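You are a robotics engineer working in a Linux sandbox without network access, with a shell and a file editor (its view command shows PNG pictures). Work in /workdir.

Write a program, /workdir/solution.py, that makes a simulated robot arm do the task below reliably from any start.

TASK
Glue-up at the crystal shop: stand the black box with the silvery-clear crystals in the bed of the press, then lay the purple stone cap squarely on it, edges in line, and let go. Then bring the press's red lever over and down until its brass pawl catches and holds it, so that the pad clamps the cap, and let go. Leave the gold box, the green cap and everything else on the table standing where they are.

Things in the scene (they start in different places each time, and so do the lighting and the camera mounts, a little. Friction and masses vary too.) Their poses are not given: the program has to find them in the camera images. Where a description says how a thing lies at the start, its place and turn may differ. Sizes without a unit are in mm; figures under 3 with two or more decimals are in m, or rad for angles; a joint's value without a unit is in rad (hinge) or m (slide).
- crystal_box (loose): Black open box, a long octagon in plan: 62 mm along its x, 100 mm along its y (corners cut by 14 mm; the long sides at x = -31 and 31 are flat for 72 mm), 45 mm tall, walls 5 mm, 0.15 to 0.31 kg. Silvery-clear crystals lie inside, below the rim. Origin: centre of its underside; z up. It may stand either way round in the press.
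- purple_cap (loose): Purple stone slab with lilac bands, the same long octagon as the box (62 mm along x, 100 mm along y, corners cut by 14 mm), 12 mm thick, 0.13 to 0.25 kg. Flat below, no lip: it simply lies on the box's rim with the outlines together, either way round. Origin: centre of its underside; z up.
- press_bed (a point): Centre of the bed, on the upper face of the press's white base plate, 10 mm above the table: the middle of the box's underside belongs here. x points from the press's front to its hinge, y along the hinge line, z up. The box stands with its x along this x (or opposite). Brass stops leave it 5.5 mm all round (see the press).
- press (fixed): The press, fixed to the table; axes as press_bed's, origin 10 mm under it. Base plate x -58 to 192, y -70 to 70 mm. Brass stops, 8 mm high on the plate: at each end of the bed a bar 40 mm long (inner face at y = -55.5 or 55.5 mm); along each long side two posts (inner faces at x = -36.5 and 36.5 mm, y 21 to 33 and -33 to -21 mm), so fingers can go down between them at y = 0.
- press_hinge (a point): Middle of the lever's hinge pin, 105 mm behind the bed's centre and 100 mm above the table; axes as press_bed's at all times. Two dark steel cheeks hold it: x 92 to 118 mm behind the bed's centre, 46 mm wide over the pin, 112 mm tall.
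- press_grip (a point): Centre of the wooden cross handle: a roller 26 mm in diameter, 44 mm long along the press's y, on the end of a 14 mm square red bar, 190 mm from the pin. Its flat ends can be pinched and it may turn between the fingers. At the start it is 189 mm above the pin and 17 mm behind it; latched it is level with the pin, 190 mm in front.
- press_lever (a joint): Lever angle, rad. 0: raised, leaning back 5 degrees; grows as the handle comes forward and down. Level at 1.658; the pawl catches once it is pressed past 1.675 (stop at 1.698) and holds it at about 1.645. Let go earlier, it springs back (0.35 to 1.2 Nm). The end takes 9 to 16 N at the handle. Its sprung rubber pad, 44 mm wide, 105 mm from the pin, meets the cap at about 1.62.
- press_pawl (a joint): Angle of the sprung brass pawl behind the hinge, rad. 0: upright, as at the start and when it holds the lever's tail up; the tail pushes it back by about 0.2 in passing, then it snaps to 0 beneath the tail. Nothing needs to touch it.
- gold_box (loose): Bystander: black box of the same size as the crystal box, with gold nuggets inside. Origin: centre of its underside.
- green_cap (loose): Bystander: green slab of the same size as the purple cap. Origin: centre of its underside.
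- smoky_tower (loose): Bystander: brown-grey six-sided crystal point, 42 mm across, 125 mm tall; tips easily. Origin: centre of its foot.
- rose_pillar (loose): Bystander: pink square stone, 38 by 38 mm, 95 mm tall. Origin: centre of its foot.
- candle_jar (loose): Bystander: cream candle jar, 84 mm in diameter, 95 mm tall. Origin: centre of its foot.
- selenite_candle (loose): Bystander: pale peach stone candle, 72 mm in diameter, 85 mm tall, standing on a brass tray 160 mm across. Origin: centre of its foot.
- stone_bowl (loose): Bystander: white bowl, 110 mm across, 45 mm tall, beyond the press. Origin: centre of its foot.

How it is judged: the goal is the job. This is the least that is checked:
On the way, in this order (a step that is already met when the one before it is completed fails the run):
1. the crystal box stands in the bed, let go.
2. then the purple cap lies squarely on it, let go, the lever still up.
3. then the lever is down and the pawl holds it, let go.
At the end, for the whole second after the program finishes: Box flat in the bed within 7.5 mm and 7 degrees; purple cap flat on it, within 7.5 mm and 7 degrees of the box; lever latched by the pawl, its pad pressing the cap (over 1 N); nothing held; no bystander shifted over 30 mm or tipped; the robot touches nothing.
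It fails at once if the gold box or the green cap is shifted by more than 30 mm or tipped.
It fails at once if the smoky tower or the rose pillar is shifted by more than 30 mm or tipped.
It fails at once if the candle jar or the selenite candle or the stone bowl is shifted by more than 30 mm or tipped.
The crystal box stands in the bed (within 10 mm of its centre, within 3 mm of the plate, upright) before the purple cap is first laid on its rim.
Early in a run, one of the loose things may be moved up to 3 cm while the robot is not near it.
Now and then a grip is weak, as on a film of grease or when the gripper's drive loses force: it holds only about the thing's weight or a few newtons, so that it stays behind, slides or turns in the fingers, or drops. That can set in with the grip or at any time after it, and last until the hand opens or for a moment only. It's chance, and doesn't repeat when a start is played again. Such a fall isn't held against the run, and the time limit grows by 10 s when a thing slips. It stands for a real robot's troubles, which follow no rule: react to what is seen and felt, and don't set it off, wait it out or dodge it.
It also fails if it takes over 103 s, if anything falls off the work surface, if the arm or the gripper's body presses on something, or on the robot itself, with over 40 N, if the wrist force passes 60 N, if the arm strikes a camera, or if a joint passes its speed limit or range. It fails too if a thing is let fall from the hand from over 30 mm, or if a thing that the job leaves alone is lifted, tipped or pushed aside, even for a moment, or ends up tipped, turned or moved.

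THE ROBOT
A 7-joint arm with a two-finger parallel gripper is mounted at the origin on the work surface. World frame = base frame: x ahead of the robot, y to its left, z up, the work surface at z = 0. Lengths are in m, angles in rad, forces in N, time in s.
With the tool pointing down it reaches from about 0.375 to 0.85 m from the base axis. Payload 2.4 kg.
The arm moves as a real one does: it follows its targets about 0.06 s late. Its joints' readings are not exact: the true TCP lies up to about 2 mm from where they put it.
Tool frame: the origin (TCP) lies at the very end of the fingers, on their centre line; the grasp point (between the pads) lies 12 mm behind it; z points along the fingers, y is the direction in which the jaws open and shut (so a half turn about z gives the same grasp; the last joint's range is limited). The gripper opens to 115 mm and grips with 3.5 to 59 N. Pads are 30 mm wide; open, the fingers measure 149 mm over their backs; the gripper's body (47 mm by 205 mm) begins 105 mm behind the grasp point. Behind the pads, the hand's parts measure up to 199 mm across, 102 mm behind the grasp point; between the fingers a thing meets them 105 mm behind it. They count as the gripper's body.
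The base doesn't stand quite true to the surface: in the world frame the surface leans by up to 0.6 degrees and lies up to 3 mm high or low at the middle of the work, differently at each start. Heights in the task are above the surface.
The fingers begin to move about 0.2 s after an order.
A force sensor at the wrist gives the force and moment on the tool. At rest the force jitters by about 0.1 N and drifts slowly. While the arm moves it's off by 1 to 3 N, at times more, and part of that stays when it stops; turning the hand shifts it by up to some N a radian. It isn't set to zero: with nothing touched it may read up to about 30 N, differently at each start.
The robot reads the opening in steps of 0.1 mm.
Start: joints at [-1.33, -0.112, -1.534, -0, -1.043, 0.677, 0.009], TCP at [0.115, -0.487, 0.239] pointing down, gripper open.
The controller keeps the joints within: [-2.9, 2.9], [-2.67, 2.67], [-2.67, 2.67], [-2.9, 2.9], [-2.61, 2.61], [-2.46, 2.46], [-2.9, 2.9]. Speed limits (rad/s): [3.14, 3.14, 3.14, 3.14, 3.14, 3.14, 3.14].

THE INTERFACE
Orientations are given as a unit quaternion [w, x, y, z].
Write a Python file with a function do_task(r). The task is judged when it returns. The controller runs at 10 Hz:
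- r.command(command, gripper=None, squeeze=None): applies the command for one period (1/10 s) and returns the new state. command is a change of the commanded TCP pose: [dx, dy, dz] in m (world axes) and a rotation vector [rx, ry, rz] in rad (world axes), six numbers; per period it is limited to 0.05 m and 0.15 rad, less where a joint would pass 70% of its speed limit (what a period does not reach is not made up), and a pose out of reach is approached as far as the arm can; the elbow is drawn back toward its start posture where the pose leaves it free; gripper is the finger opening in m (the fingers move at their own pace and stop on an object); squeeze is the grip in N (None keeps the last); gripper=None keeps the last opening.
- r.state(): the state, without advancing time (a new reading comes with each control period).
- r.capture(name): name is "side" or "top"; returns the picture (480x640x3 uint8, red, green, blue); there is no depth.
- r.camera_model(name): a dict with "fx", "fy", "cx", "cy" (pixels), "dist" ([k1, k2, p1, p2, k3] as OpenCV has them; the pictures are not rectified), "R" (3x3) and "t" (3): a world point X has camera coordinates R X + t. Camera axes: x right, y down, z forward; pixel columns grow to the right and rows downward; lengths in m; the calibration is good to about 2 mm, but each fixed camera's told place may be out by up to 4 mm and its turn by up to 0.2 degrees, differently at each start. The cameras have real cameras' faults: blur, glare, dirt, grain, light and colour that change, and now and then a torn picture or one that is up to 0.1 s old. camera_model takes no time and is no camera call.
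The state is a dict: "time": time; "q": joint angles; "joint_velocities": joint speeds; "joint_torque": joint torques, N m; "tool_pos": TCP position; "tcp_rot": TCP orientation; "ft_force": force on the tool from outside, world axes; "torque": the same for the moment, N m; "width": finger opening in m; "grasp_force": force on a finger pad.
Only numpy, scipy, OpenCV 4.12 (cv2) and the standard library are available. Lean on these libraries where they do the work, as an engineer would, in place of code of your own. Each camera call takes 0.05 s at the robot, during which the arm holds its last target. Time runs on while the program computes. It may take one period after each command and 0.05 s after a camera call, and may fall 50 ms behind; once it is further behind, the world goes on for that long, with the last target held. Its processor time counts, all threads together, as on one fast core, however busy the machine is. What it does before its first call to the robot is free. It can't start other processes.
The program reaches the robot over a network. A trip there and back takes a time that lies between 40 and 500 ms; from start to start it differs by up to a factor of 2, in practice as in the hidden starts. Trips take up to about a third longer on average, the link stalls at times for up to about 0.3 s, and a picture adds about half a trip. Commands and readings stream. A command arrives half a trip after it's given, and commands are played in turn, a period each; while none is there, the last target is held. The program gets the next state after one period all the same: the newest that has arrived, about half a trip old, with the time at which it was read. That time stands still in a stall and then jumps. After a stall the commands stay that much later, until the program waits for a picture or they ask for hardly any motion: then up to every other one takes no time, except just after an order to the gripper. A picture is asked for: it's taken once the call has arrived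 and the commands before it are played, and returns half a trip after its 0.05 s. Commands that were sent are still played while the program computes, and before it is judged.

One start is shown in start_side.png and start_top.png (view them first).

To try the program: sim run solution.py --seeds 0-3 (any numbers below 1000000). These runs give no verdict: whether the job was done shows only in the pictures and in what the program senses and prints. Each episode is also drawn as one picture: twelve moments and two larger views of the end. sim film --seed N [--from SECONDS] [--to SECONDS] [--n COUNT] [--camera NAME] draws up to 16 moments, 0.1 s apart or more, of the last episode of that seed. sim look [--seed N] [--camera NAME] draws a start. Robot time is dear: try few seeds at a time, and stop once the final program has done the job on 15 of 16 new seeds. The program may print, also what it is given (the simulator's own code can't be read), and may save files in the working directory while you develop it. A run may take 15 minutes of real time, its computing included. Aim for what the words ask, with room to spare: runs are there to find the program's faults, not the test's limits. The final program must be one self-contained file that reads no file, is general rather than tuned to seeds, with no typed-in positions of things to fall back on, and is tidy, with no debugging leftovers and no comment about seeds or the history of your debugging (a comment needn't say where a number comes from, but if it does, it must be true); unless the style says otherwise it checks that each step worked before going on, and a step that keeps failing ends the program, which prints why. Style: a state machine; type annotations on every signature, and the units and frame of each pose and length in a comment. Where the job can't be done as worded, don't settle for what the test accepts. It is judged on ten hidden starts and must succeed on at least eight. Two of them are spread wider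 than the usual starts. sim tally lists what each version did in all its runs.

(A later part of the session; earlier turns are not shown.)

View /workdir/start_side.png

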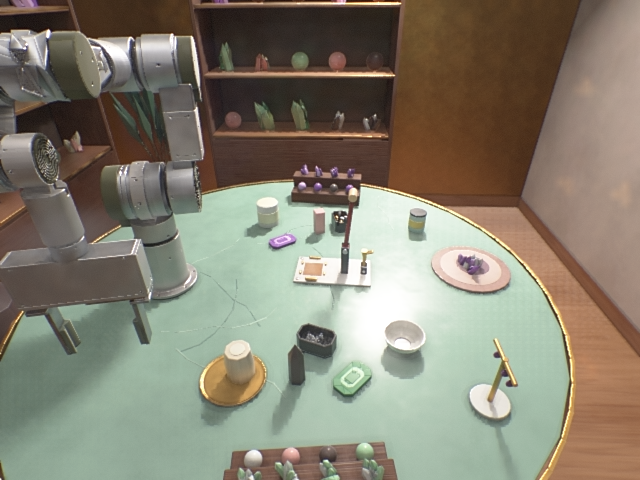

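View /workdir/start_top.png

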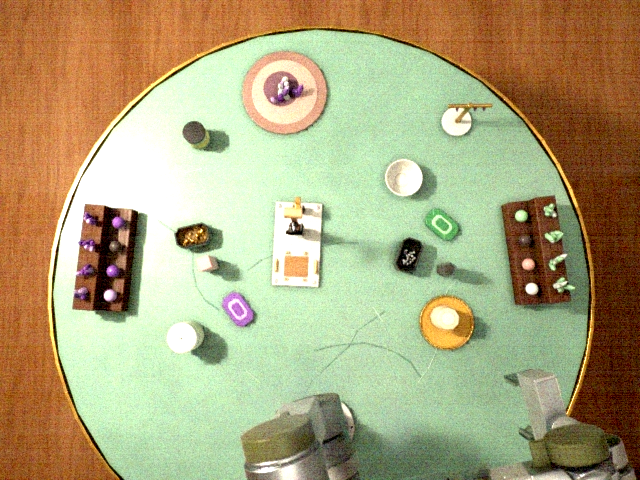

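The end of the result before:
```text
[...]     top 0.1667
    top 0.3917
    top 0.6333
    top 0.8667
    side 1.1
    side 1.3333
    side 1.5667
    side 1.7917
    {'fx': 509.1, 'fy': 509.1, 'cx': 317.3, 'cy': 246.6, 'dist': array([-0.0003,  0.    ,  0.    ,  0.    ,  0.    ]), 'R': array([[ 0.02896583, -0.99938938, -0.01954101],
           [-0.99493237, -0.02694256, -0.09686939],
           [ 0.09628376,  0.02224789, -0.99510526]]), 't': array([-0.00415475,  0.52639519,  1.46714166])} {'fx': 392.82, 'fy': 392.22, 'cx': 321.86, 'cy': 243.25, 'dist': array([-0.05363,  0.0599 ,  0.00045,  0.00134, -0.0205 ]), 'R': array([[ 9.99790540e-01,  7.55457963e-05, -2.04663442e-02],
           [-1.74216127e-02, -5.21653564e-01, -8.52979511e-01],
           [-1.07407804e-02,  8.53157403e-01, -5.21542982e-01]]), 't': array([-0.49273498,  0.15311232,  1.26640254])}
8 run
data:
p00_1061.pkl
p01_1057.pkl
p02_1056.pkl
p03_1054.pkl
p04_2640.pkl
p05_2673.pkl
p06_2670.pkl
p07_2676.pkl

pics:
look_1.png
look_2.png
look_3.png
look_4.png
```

```bash
cd /workdir; cat > mont.py <<'E'
import pickle,glob,cv2,numpy as np
fs=sorted(glob.glob('data/p*.pkl'))
for c in('top','side'):
    ims=[]
    for f in fs:
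        d=pickle.load(open(f,'rb'))
        im=np.mean(d[c],0).astype(np.uint8)[:,:,::-1]
        im=im[110:400,130:520] if c=='top' else im[150:440,150:540]
        ims.append(cv2.resize(im,None,fx=2,fy=2,interpolation=cv2.INTER_CUBIC))
    for k in (0,1):
        a=ims[4*k:4*k+4]
        cv2.imwrite(f'pics/m_{c}{k}.png',np.vstack([np.hstack(a[:2]),np.hstack(a[2:])]))
E
python mont.py
```

View /workdir/pics/m_top0.png

View /workdir/pics/m_top1.png

View /workdir/pics/m_side0.png

View /workdir/pics/m_side1.png

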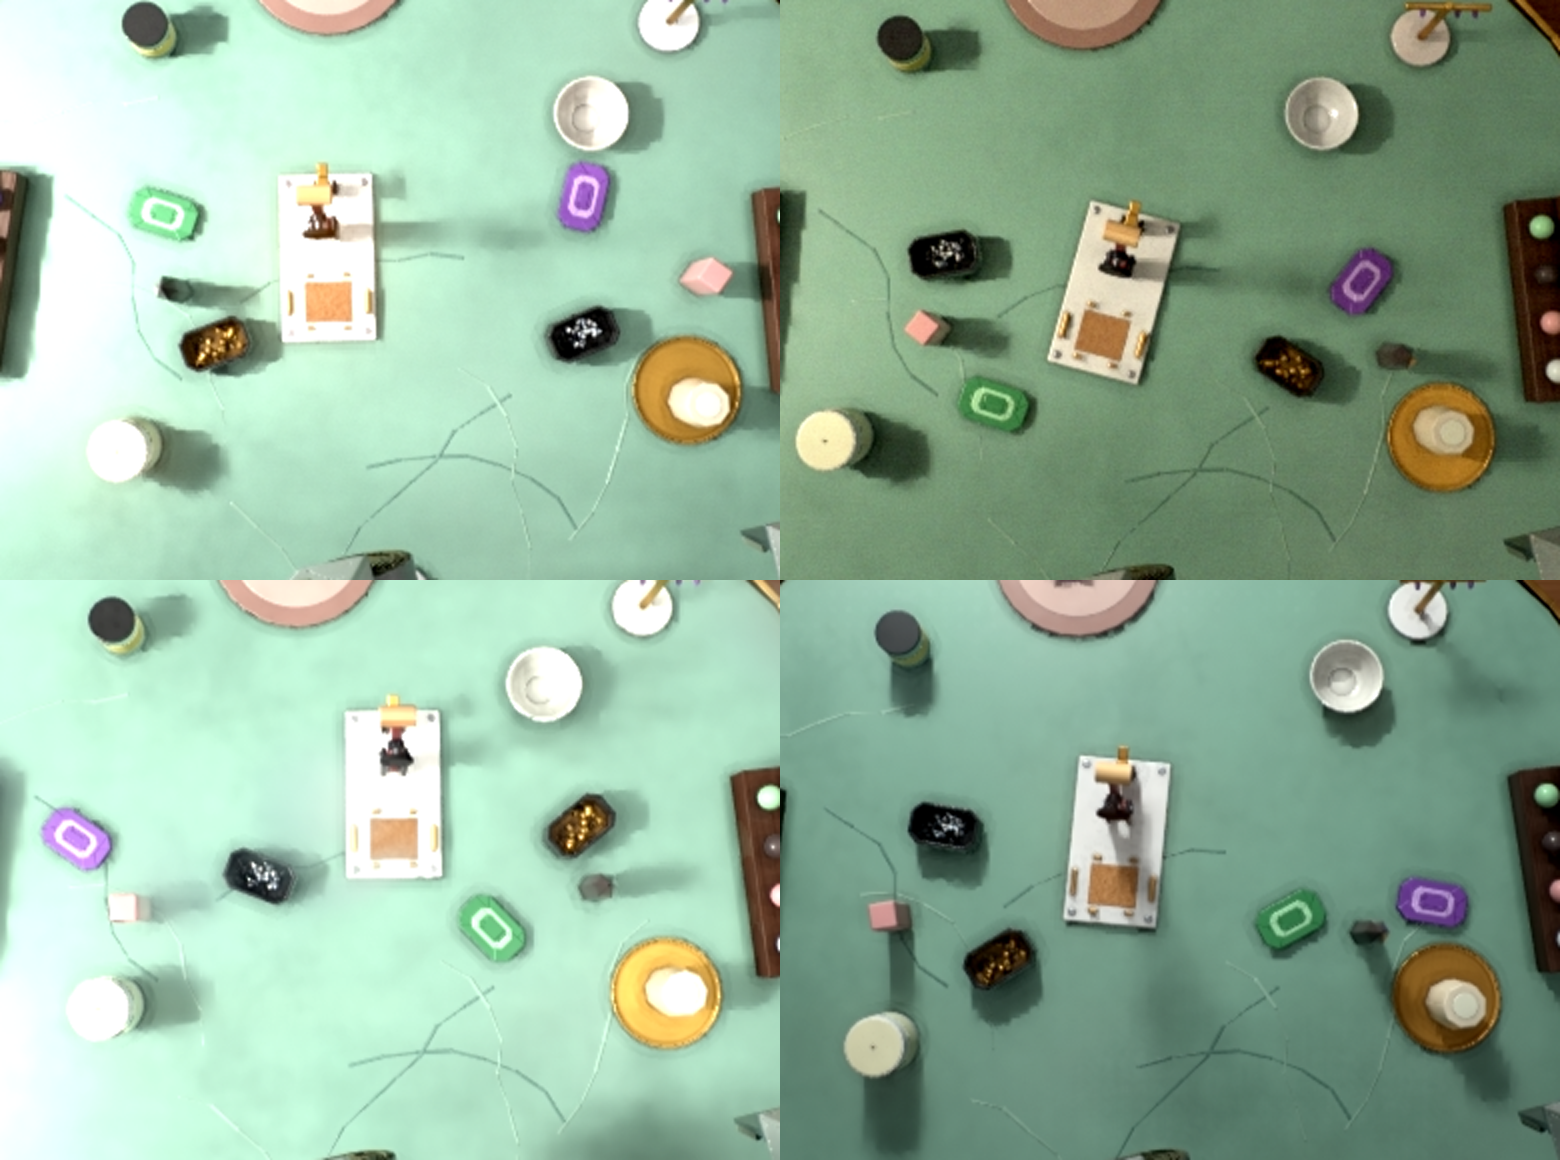

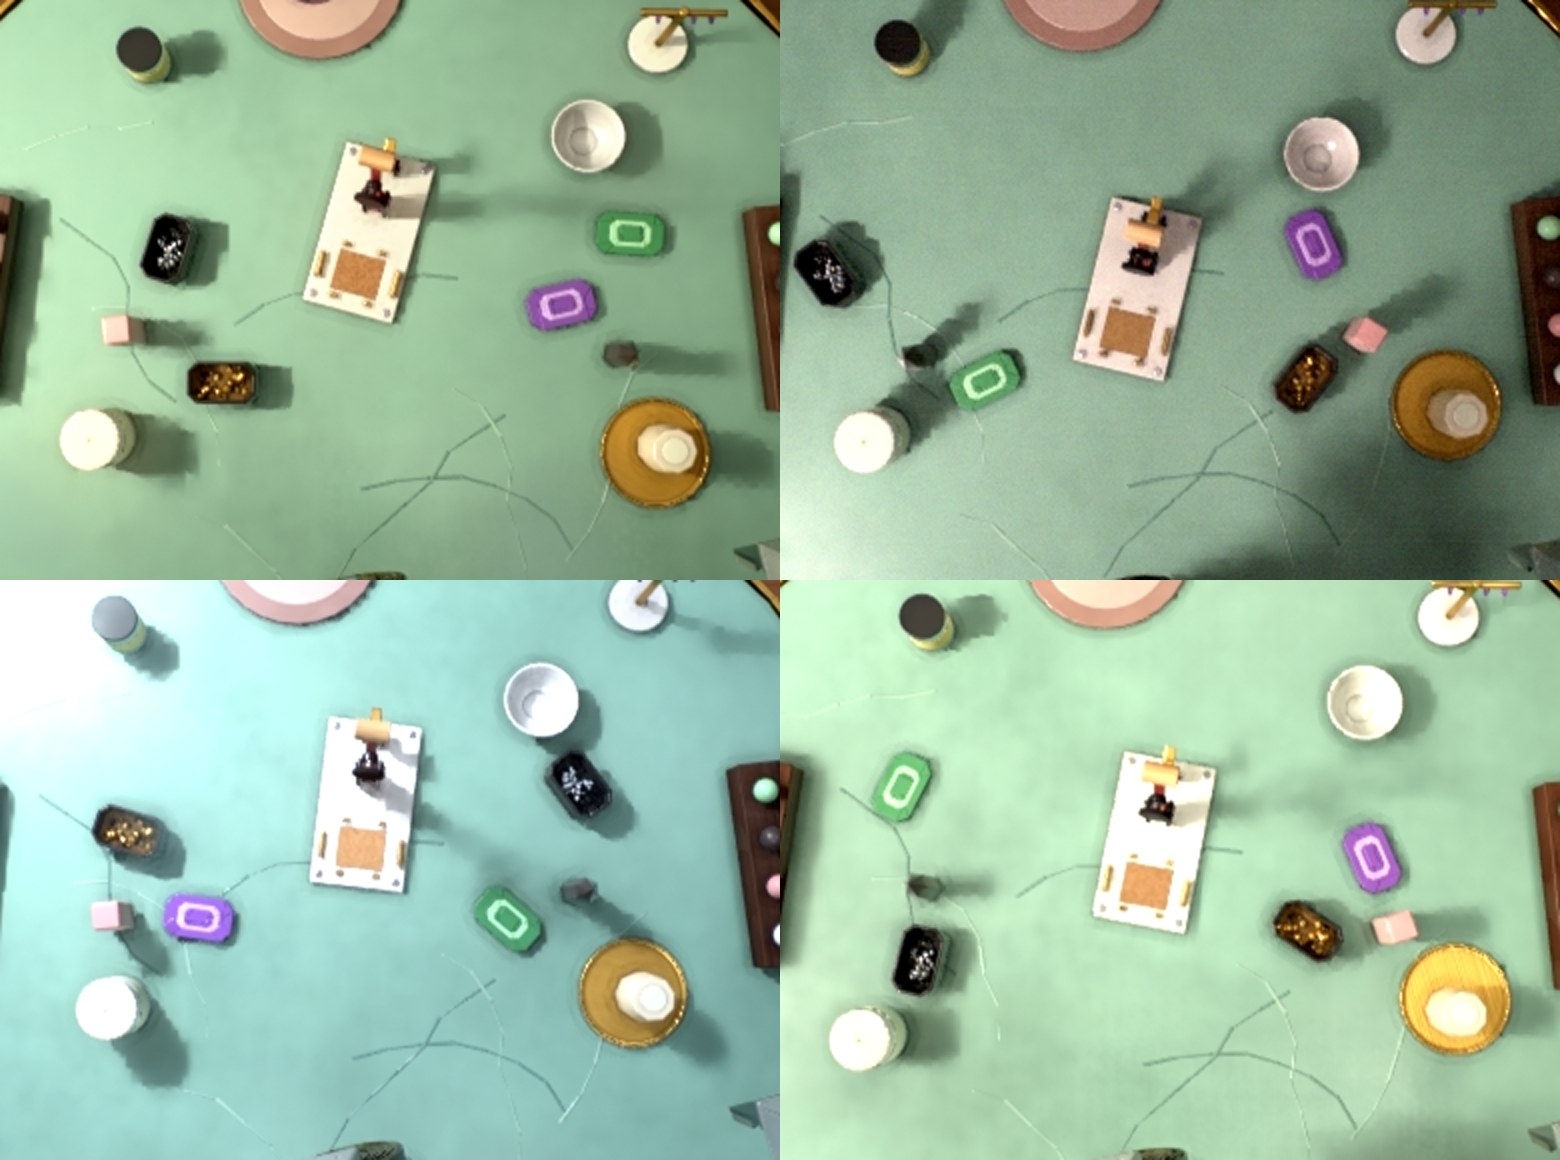

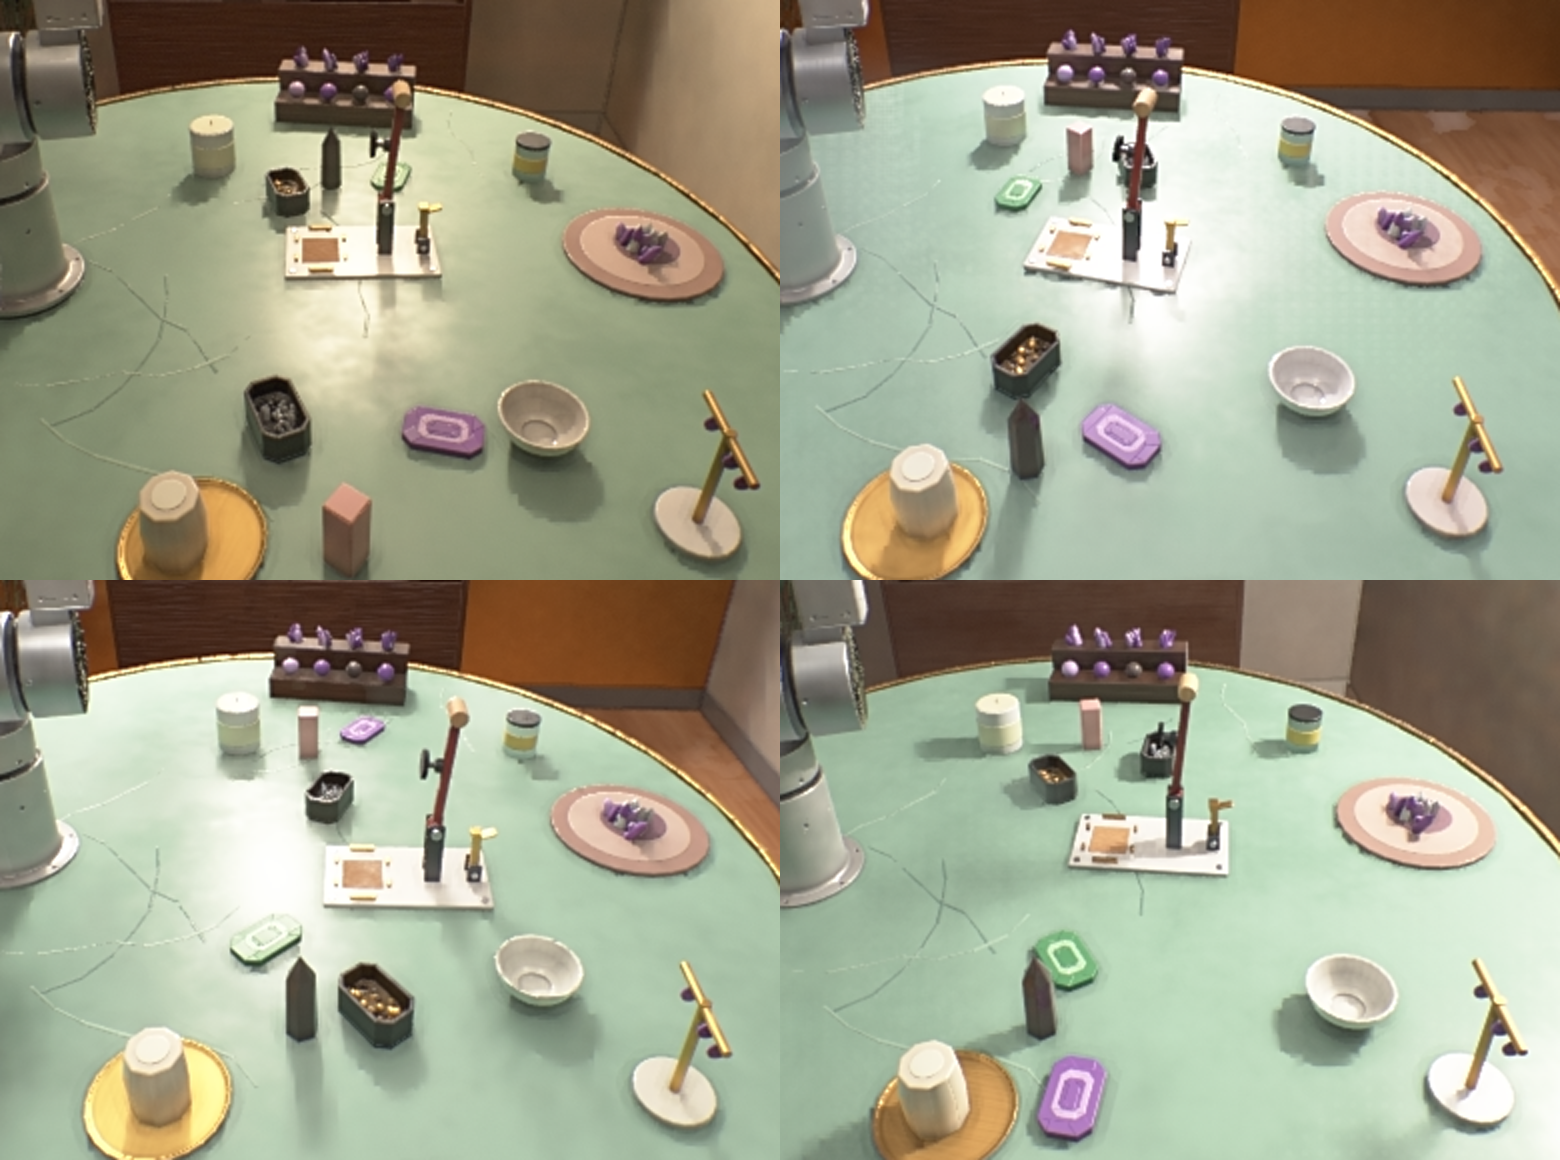

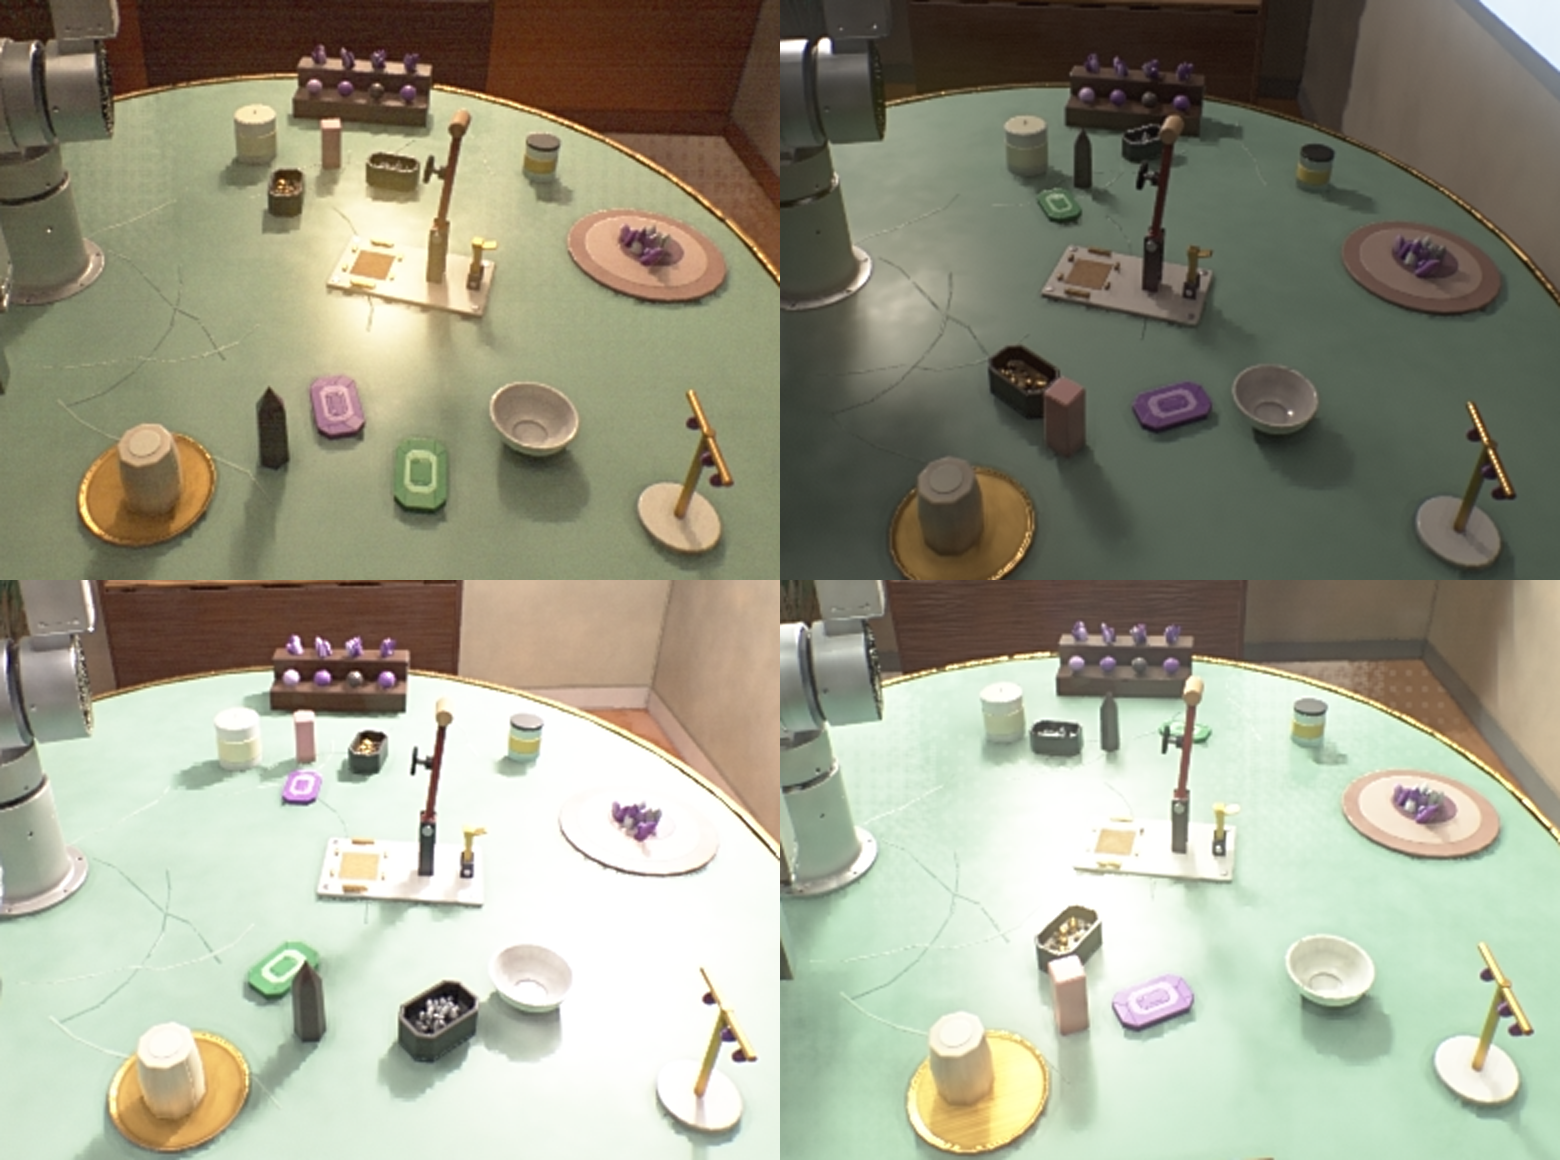

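```bash
cd /workdir; mkdir -p d2; cat > probe2.py <<'E'
import numpy as np, pickle, time, os
from scipy.spatial.transform import Rotation as Ro
def rot(s): return Ro.from_quat(np.roll(s['tcp_rot'],-1))
def down(a,t=0): # a: heading of jaw axis
    y=np.array([np.cos(a),np.sin(a),0]);z=np.array([0,0,-1.])
    return Ro.from_matrix(np.c_[np.cross(y,z),y,z])*Ro.from_rotvec([0,t,0])
def do_task(r):
    L=[];P=[]
    s=r.state(); cp=np.array([0.115,-0.487,0.239]); cr=down(np.arctan2(.23,.973))
    def cmd(d,g=None):
        nonlocal s,cp,cr
        s=r.command(d,g); cp=cp+d[:3]; cr=Ro.from_rotvec(d[3:])*cr
        L.append(dict(s,cp=cp.copy(),cr=cr.as_quat()))
    def go(p,R,v=.3,w=1.,hold=6):
        dp=np.array(p)-cp; dr=(R*cr.inv()).as_rotvec()
        n=int(max(np.linalg.norm(dp)/v,np.linalg.norm(dr)/w)*15)+3
        u=np.linspace(0,1,n+1);u=3*u*u-2*u**3
        for k in np.diff(u): cmd(np.r_[dp*k,dr*k])
        for i in range(hold): cmd(np.zeros(6))
        print(round(s['time'],2),np.round((s['tool_pos']-cp)*1e3,1),np.round((rot(s)*cr.inv()).as_rotvec(),4),s['q'].round(2),s['ft_force'].round(1),s['torque'].round(3))
    def snap(): P.append(dict(top=r.capture('top'),side=r.capture('side'),s=r.state()))
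    snap()
    go([.3,-.42,.24],down(.6))
    go([.5,-.3,.17],down(1.0));snap()
    go([.5,-.3,.17],down(0));snap()
    go([.42,-.13,.2],down(np.pi/2));snap()
    go([.40,-.14,.02],down(np.pi/2));snap()
    f0=s['ft_force'].copy()
    for i in range(40):
        cmd(np.array([0,0,-.001,0,0,0]))
        print('  ',round(s['time'],2),round(cp[2]*1e3,1),round(s['tool_pos'][2]*1e3,2),(s['ft_force']-f0).round(1))
        if s['ft_force'][2]-f0[2]>4:break
    for i in range(6):
        cmd(np.zeros(6));print('  ',round(s['time'],2),round(cp[2]*1e3,1),round(s['tool_pos'][2]*1e3,2),(s['ft_force']-f0).round(1))
    go([.40,-.14,.2],down(np.pi/2))
    for i in range(22):
        cmd(np.zeros(6),0.03);print('w',s['time'],s['width'],s['grasp_force'])
    snap()
    cmd(np.zeros(6),.115)
    go([.39,0,.2],down(np.pi/2));snap()
    go([.36,0,.12],down(np.pi/2));snap()
    go([.42,.15,.2],down(np.pi/2))
    go([.52,.3,.17],down(2.1));snap()
    go([.52,.3,.22],down(3.3,.4));snap()
    go([.52,.3,.22],down(1.0,-.4));snap()
    pickle.dump(dict(L=L,P=P,top_m=r.camera_model('top'),side_m=r.camera_model('side')),open('/workdir/d2/a.pkl','wb'))
E
sim run probe2.py --seeds 3
python - <<'E'
import pickle,cv2,numpy as np
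d=pickle.load(open('d2/a.pkl','rb'))
for c in('top','side'):
    a=[p[c][:,:,::-1] for p in d['P'][1:10]]
    cv2.imwrite(f'pics/a_{c}.png',np.vstack([np.hstack(a[i:i+3]) for i in (0,3,6)]))
E
```

View /workdir/pics/a_top.png

View /workdir/pics/a_side.png

```text
seed 3: ran (38.22 s, 0.05 s of it while the program computed)
  peaks (forces smoothed over 0.04 s; joint_speed as a share of its limit): {'wrist_N': 19.54, 'joint_speed': 0.3}
  printed:
    2.14 [-0.2  0.5 -0.5] [-0.0002  0.0003 -0.    ] [-0.94 -0.07 -1.49 -0.   -1.02  0.69  0.03] [ 2.7 -0.2 -0.6] [ 0.036 -0.026 -0.016]
    4.24 [-0.1  0.2 -0.9] [-0.0003  0.0003 -0.0003] [-0.53  0.13 -1.43 -0.   -0.91  0.66  0.04] [ 2.6  0.2 -0.3] [ 0.029 -0.004 -0.021]
    7.05 [ 0.2  0.1 -0.5] [-0.0006 -0.0004 -0.0002] [-0.53  0.13 -1.43 -0.   -0.91  0.66  1.04] [ 2.9  0.1 -0.1] [ 0.041 -0.061 -0.021]
    10.66 [0.  0.3 0.1] [-0.0003 -0.0012 -0.0005] [-0.29 -0.28 -1.74  0.   -1.1   0.58 -0.29] [ 2.6  0.  -0.5] [ 0.046 -0.048 -0.005]
    12.86 [ 0.1  0.3 -0.7] [-0.0001 -0.0003 -0.0003] [-0.33 -0.19 -2.04  0.   -0.96  0.33 -0.33] [ 2.4  0.2 -0.4] [ 0.064 -0.045 -0.014]
       13.39 19.0 19.27 [ 0.1 -0.1 -0.4]
       13.49 18.0 19.27 [ 0.3  0.1 -0.1]
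       13.59 17.0 18.65 [ 0.3 -0.2 -0.8]
       13.69 16.0 18.11 [ 0.2 -0.1  0. ]
       13.8 15.0 17.39 [ 0.1 -0.2  0.5]
       13.89 14.0 15.98 [ 0.  -0.3 -0. ]
       14.0 13.0 14.44 [0.1 0.1 0.1]
       14.09 12.0 13.32 [-0.2  0.1 -0.1]
       14.19 11.0 12.2 [ 0.3 -0.1 -0. ]
       14.29 10.0 11.14 [ 0.4  0.  -0.2]
       14.39 9.0 10.11 [ 0.3 -0.3  0.1]
       14.49 8.0 9.1 [ 0.2  0.1 -0.1]
       14.59 7.0 8.1 [-0.1 -0.1  0.1]
       14.69 6.0 7.1 [-0.1  0.1 -0.3]
       14.79 5.0 6.1 [-0.  -0.2 -0.1]
       14.9 4.0 5.01 [-0.1 -0.3 -0.1]
       15.0 3.0 4.01 [ 0.  -0.2 -0.2]
       15.09 2.0 3.1 [-0.  -0.5 -0.1]
       15.19 1.0 2.09 [ 0.5 -0.1  0.2]
       15.3 -0.0 1.01 [ 0.2 -0.3  0.1]
       15.39 -1.0 0.09 [ 0.5 -0.   0.1]
       15.49 -2.0 -0.91 [ 0.4 -0.2 -0.1]
       15.59 -3.0 -1.91 [ 0.2 -0.2 -0.1]
       15.69 -4.0 -2.91 [ 0.7 -0.   0.1]
       15.79 -5.0 -3.9 [ 0.8 -0.1  0. ]
       15.89 -6.0 -4.9 [ 0.4 -0.5  1. ]
       16.0 -7.0 -4.97 [-1.2 -0.8 11.3]
       16.09 -7.0 -5.01 [-3.  -0.1 17.9]
       16.19 -7.0 -5.01 [-3.6  0.4 20.5]
       16.29 -7.0 -5.0 [-3.6  0.4 19. ]
       16.39 -7.0 -5.01 [-3.7  0.3 19.8]
       16.5 -7.0 -5.01 [-3.6  0.4 19.6]
       16.59 -7.0 -5.01 [-3.7  0.5 19.6]
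    18.49 [-0.2  0.5 -0.2] [ 0.     -0.0002 -0.0003] [-0.33 -0.32 -1.78  0.   -1.12  0.57 -0.33] [ 3.1 -0.3 -0.4] [ 0.024 -0.052  0.002]
    w 18.5917 0.115326 0.0
    w 18.6917 0.115326 0.0
    w 18.7917 0.115326 0.0
    w 18.9 0.10772699999999999 0.0
    w 18.9917 0.09684999999999999 0.0
    w 19.0833 0.08552599999999999 0.0
    w 19.1917 0.072116 0.0
    w 19.3 0.058705999999999994 0.0
    w 19.3833 0.048424999999999996 0.0
    w 19.4917 0.035015 0.0
    w 19.5917 0.030545 0.0
    w 19.7 0.030097999999999996 0.0
    w 19.8 0.029948999999999996 0.0
    w 19.8917 0.029948999999999996 0.0
    w 19.9917 0.029948999999999996 0.0
    w 20.0917 0.029948999999999996 0.0
    w 20.1917 0.029948999999999996 0.0
    w 20.2917 0.029948999999999996 0.0
    w 20.3917 0.029948999999999996 0.0
    w 20.4917 0.029948999999999996 0.0
    w 20.5917 0.029948999999999996 0.0
    w 20.6917 0.029948999999999996 0.0
    22.79 [-0.1  0.4 -0.4] [ 0.0002  0.     -0.0006] [ 0.01 -0.42 -1.85  0.   -1.17  0.55  0.01] [ 2.9  0.6 -0.3] [ 0.084 -0.038 -0.012]
    24.48 [-0.9  0.4 -1. ] [ 0.0001  0.0009 -0.0004] [ 0.01 -0.49 -2.06  0.   -1.16  0.42  0.01] [ 2.7  0.2 -0.1] [ 0.042 -0.053 -0.006]
    26.71 [-0.3  0.8 -0.7] [-0.0002  0.0007  0.0004] [ 0.35 -0.26 -1.73  0.   -1.09  0.58  0.35] [ 2.8  0.4 -0.2] [ 0.047 -0.03   0.006]
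    28.51 [-0.5 -0.  -2.1] [-0.0015  0.0026 -0.0007] [ 0.53  0.18 -1.38  0.   -0.89  0.68  0.  ] [ 2.9  0.6 -0.7] [ 0.036 -0.041  0.009]
    31.62 [-0.1  0.8 -0.3] [ 0.0007 -0.0003  0.0001] [ 0.78  0.38 -1.13 -0.33 -0.91  0.95 -1.  ] [ 2.7  0.1 -0.2] [0.501 0.05  0.03 ]
    36.42 [-0.5  0.  -0.6] [-0.0005  0.0006 -0.0008] [ 0.84  0.03 -1.53 -0.4  -0.93  0.59  1.42] [ 2.6  0.3 -0.4] [ 0.286  0.344 -0.013]
seed 3 drawn, picture: /workdir/pics/film_9_3.png
1 run
```

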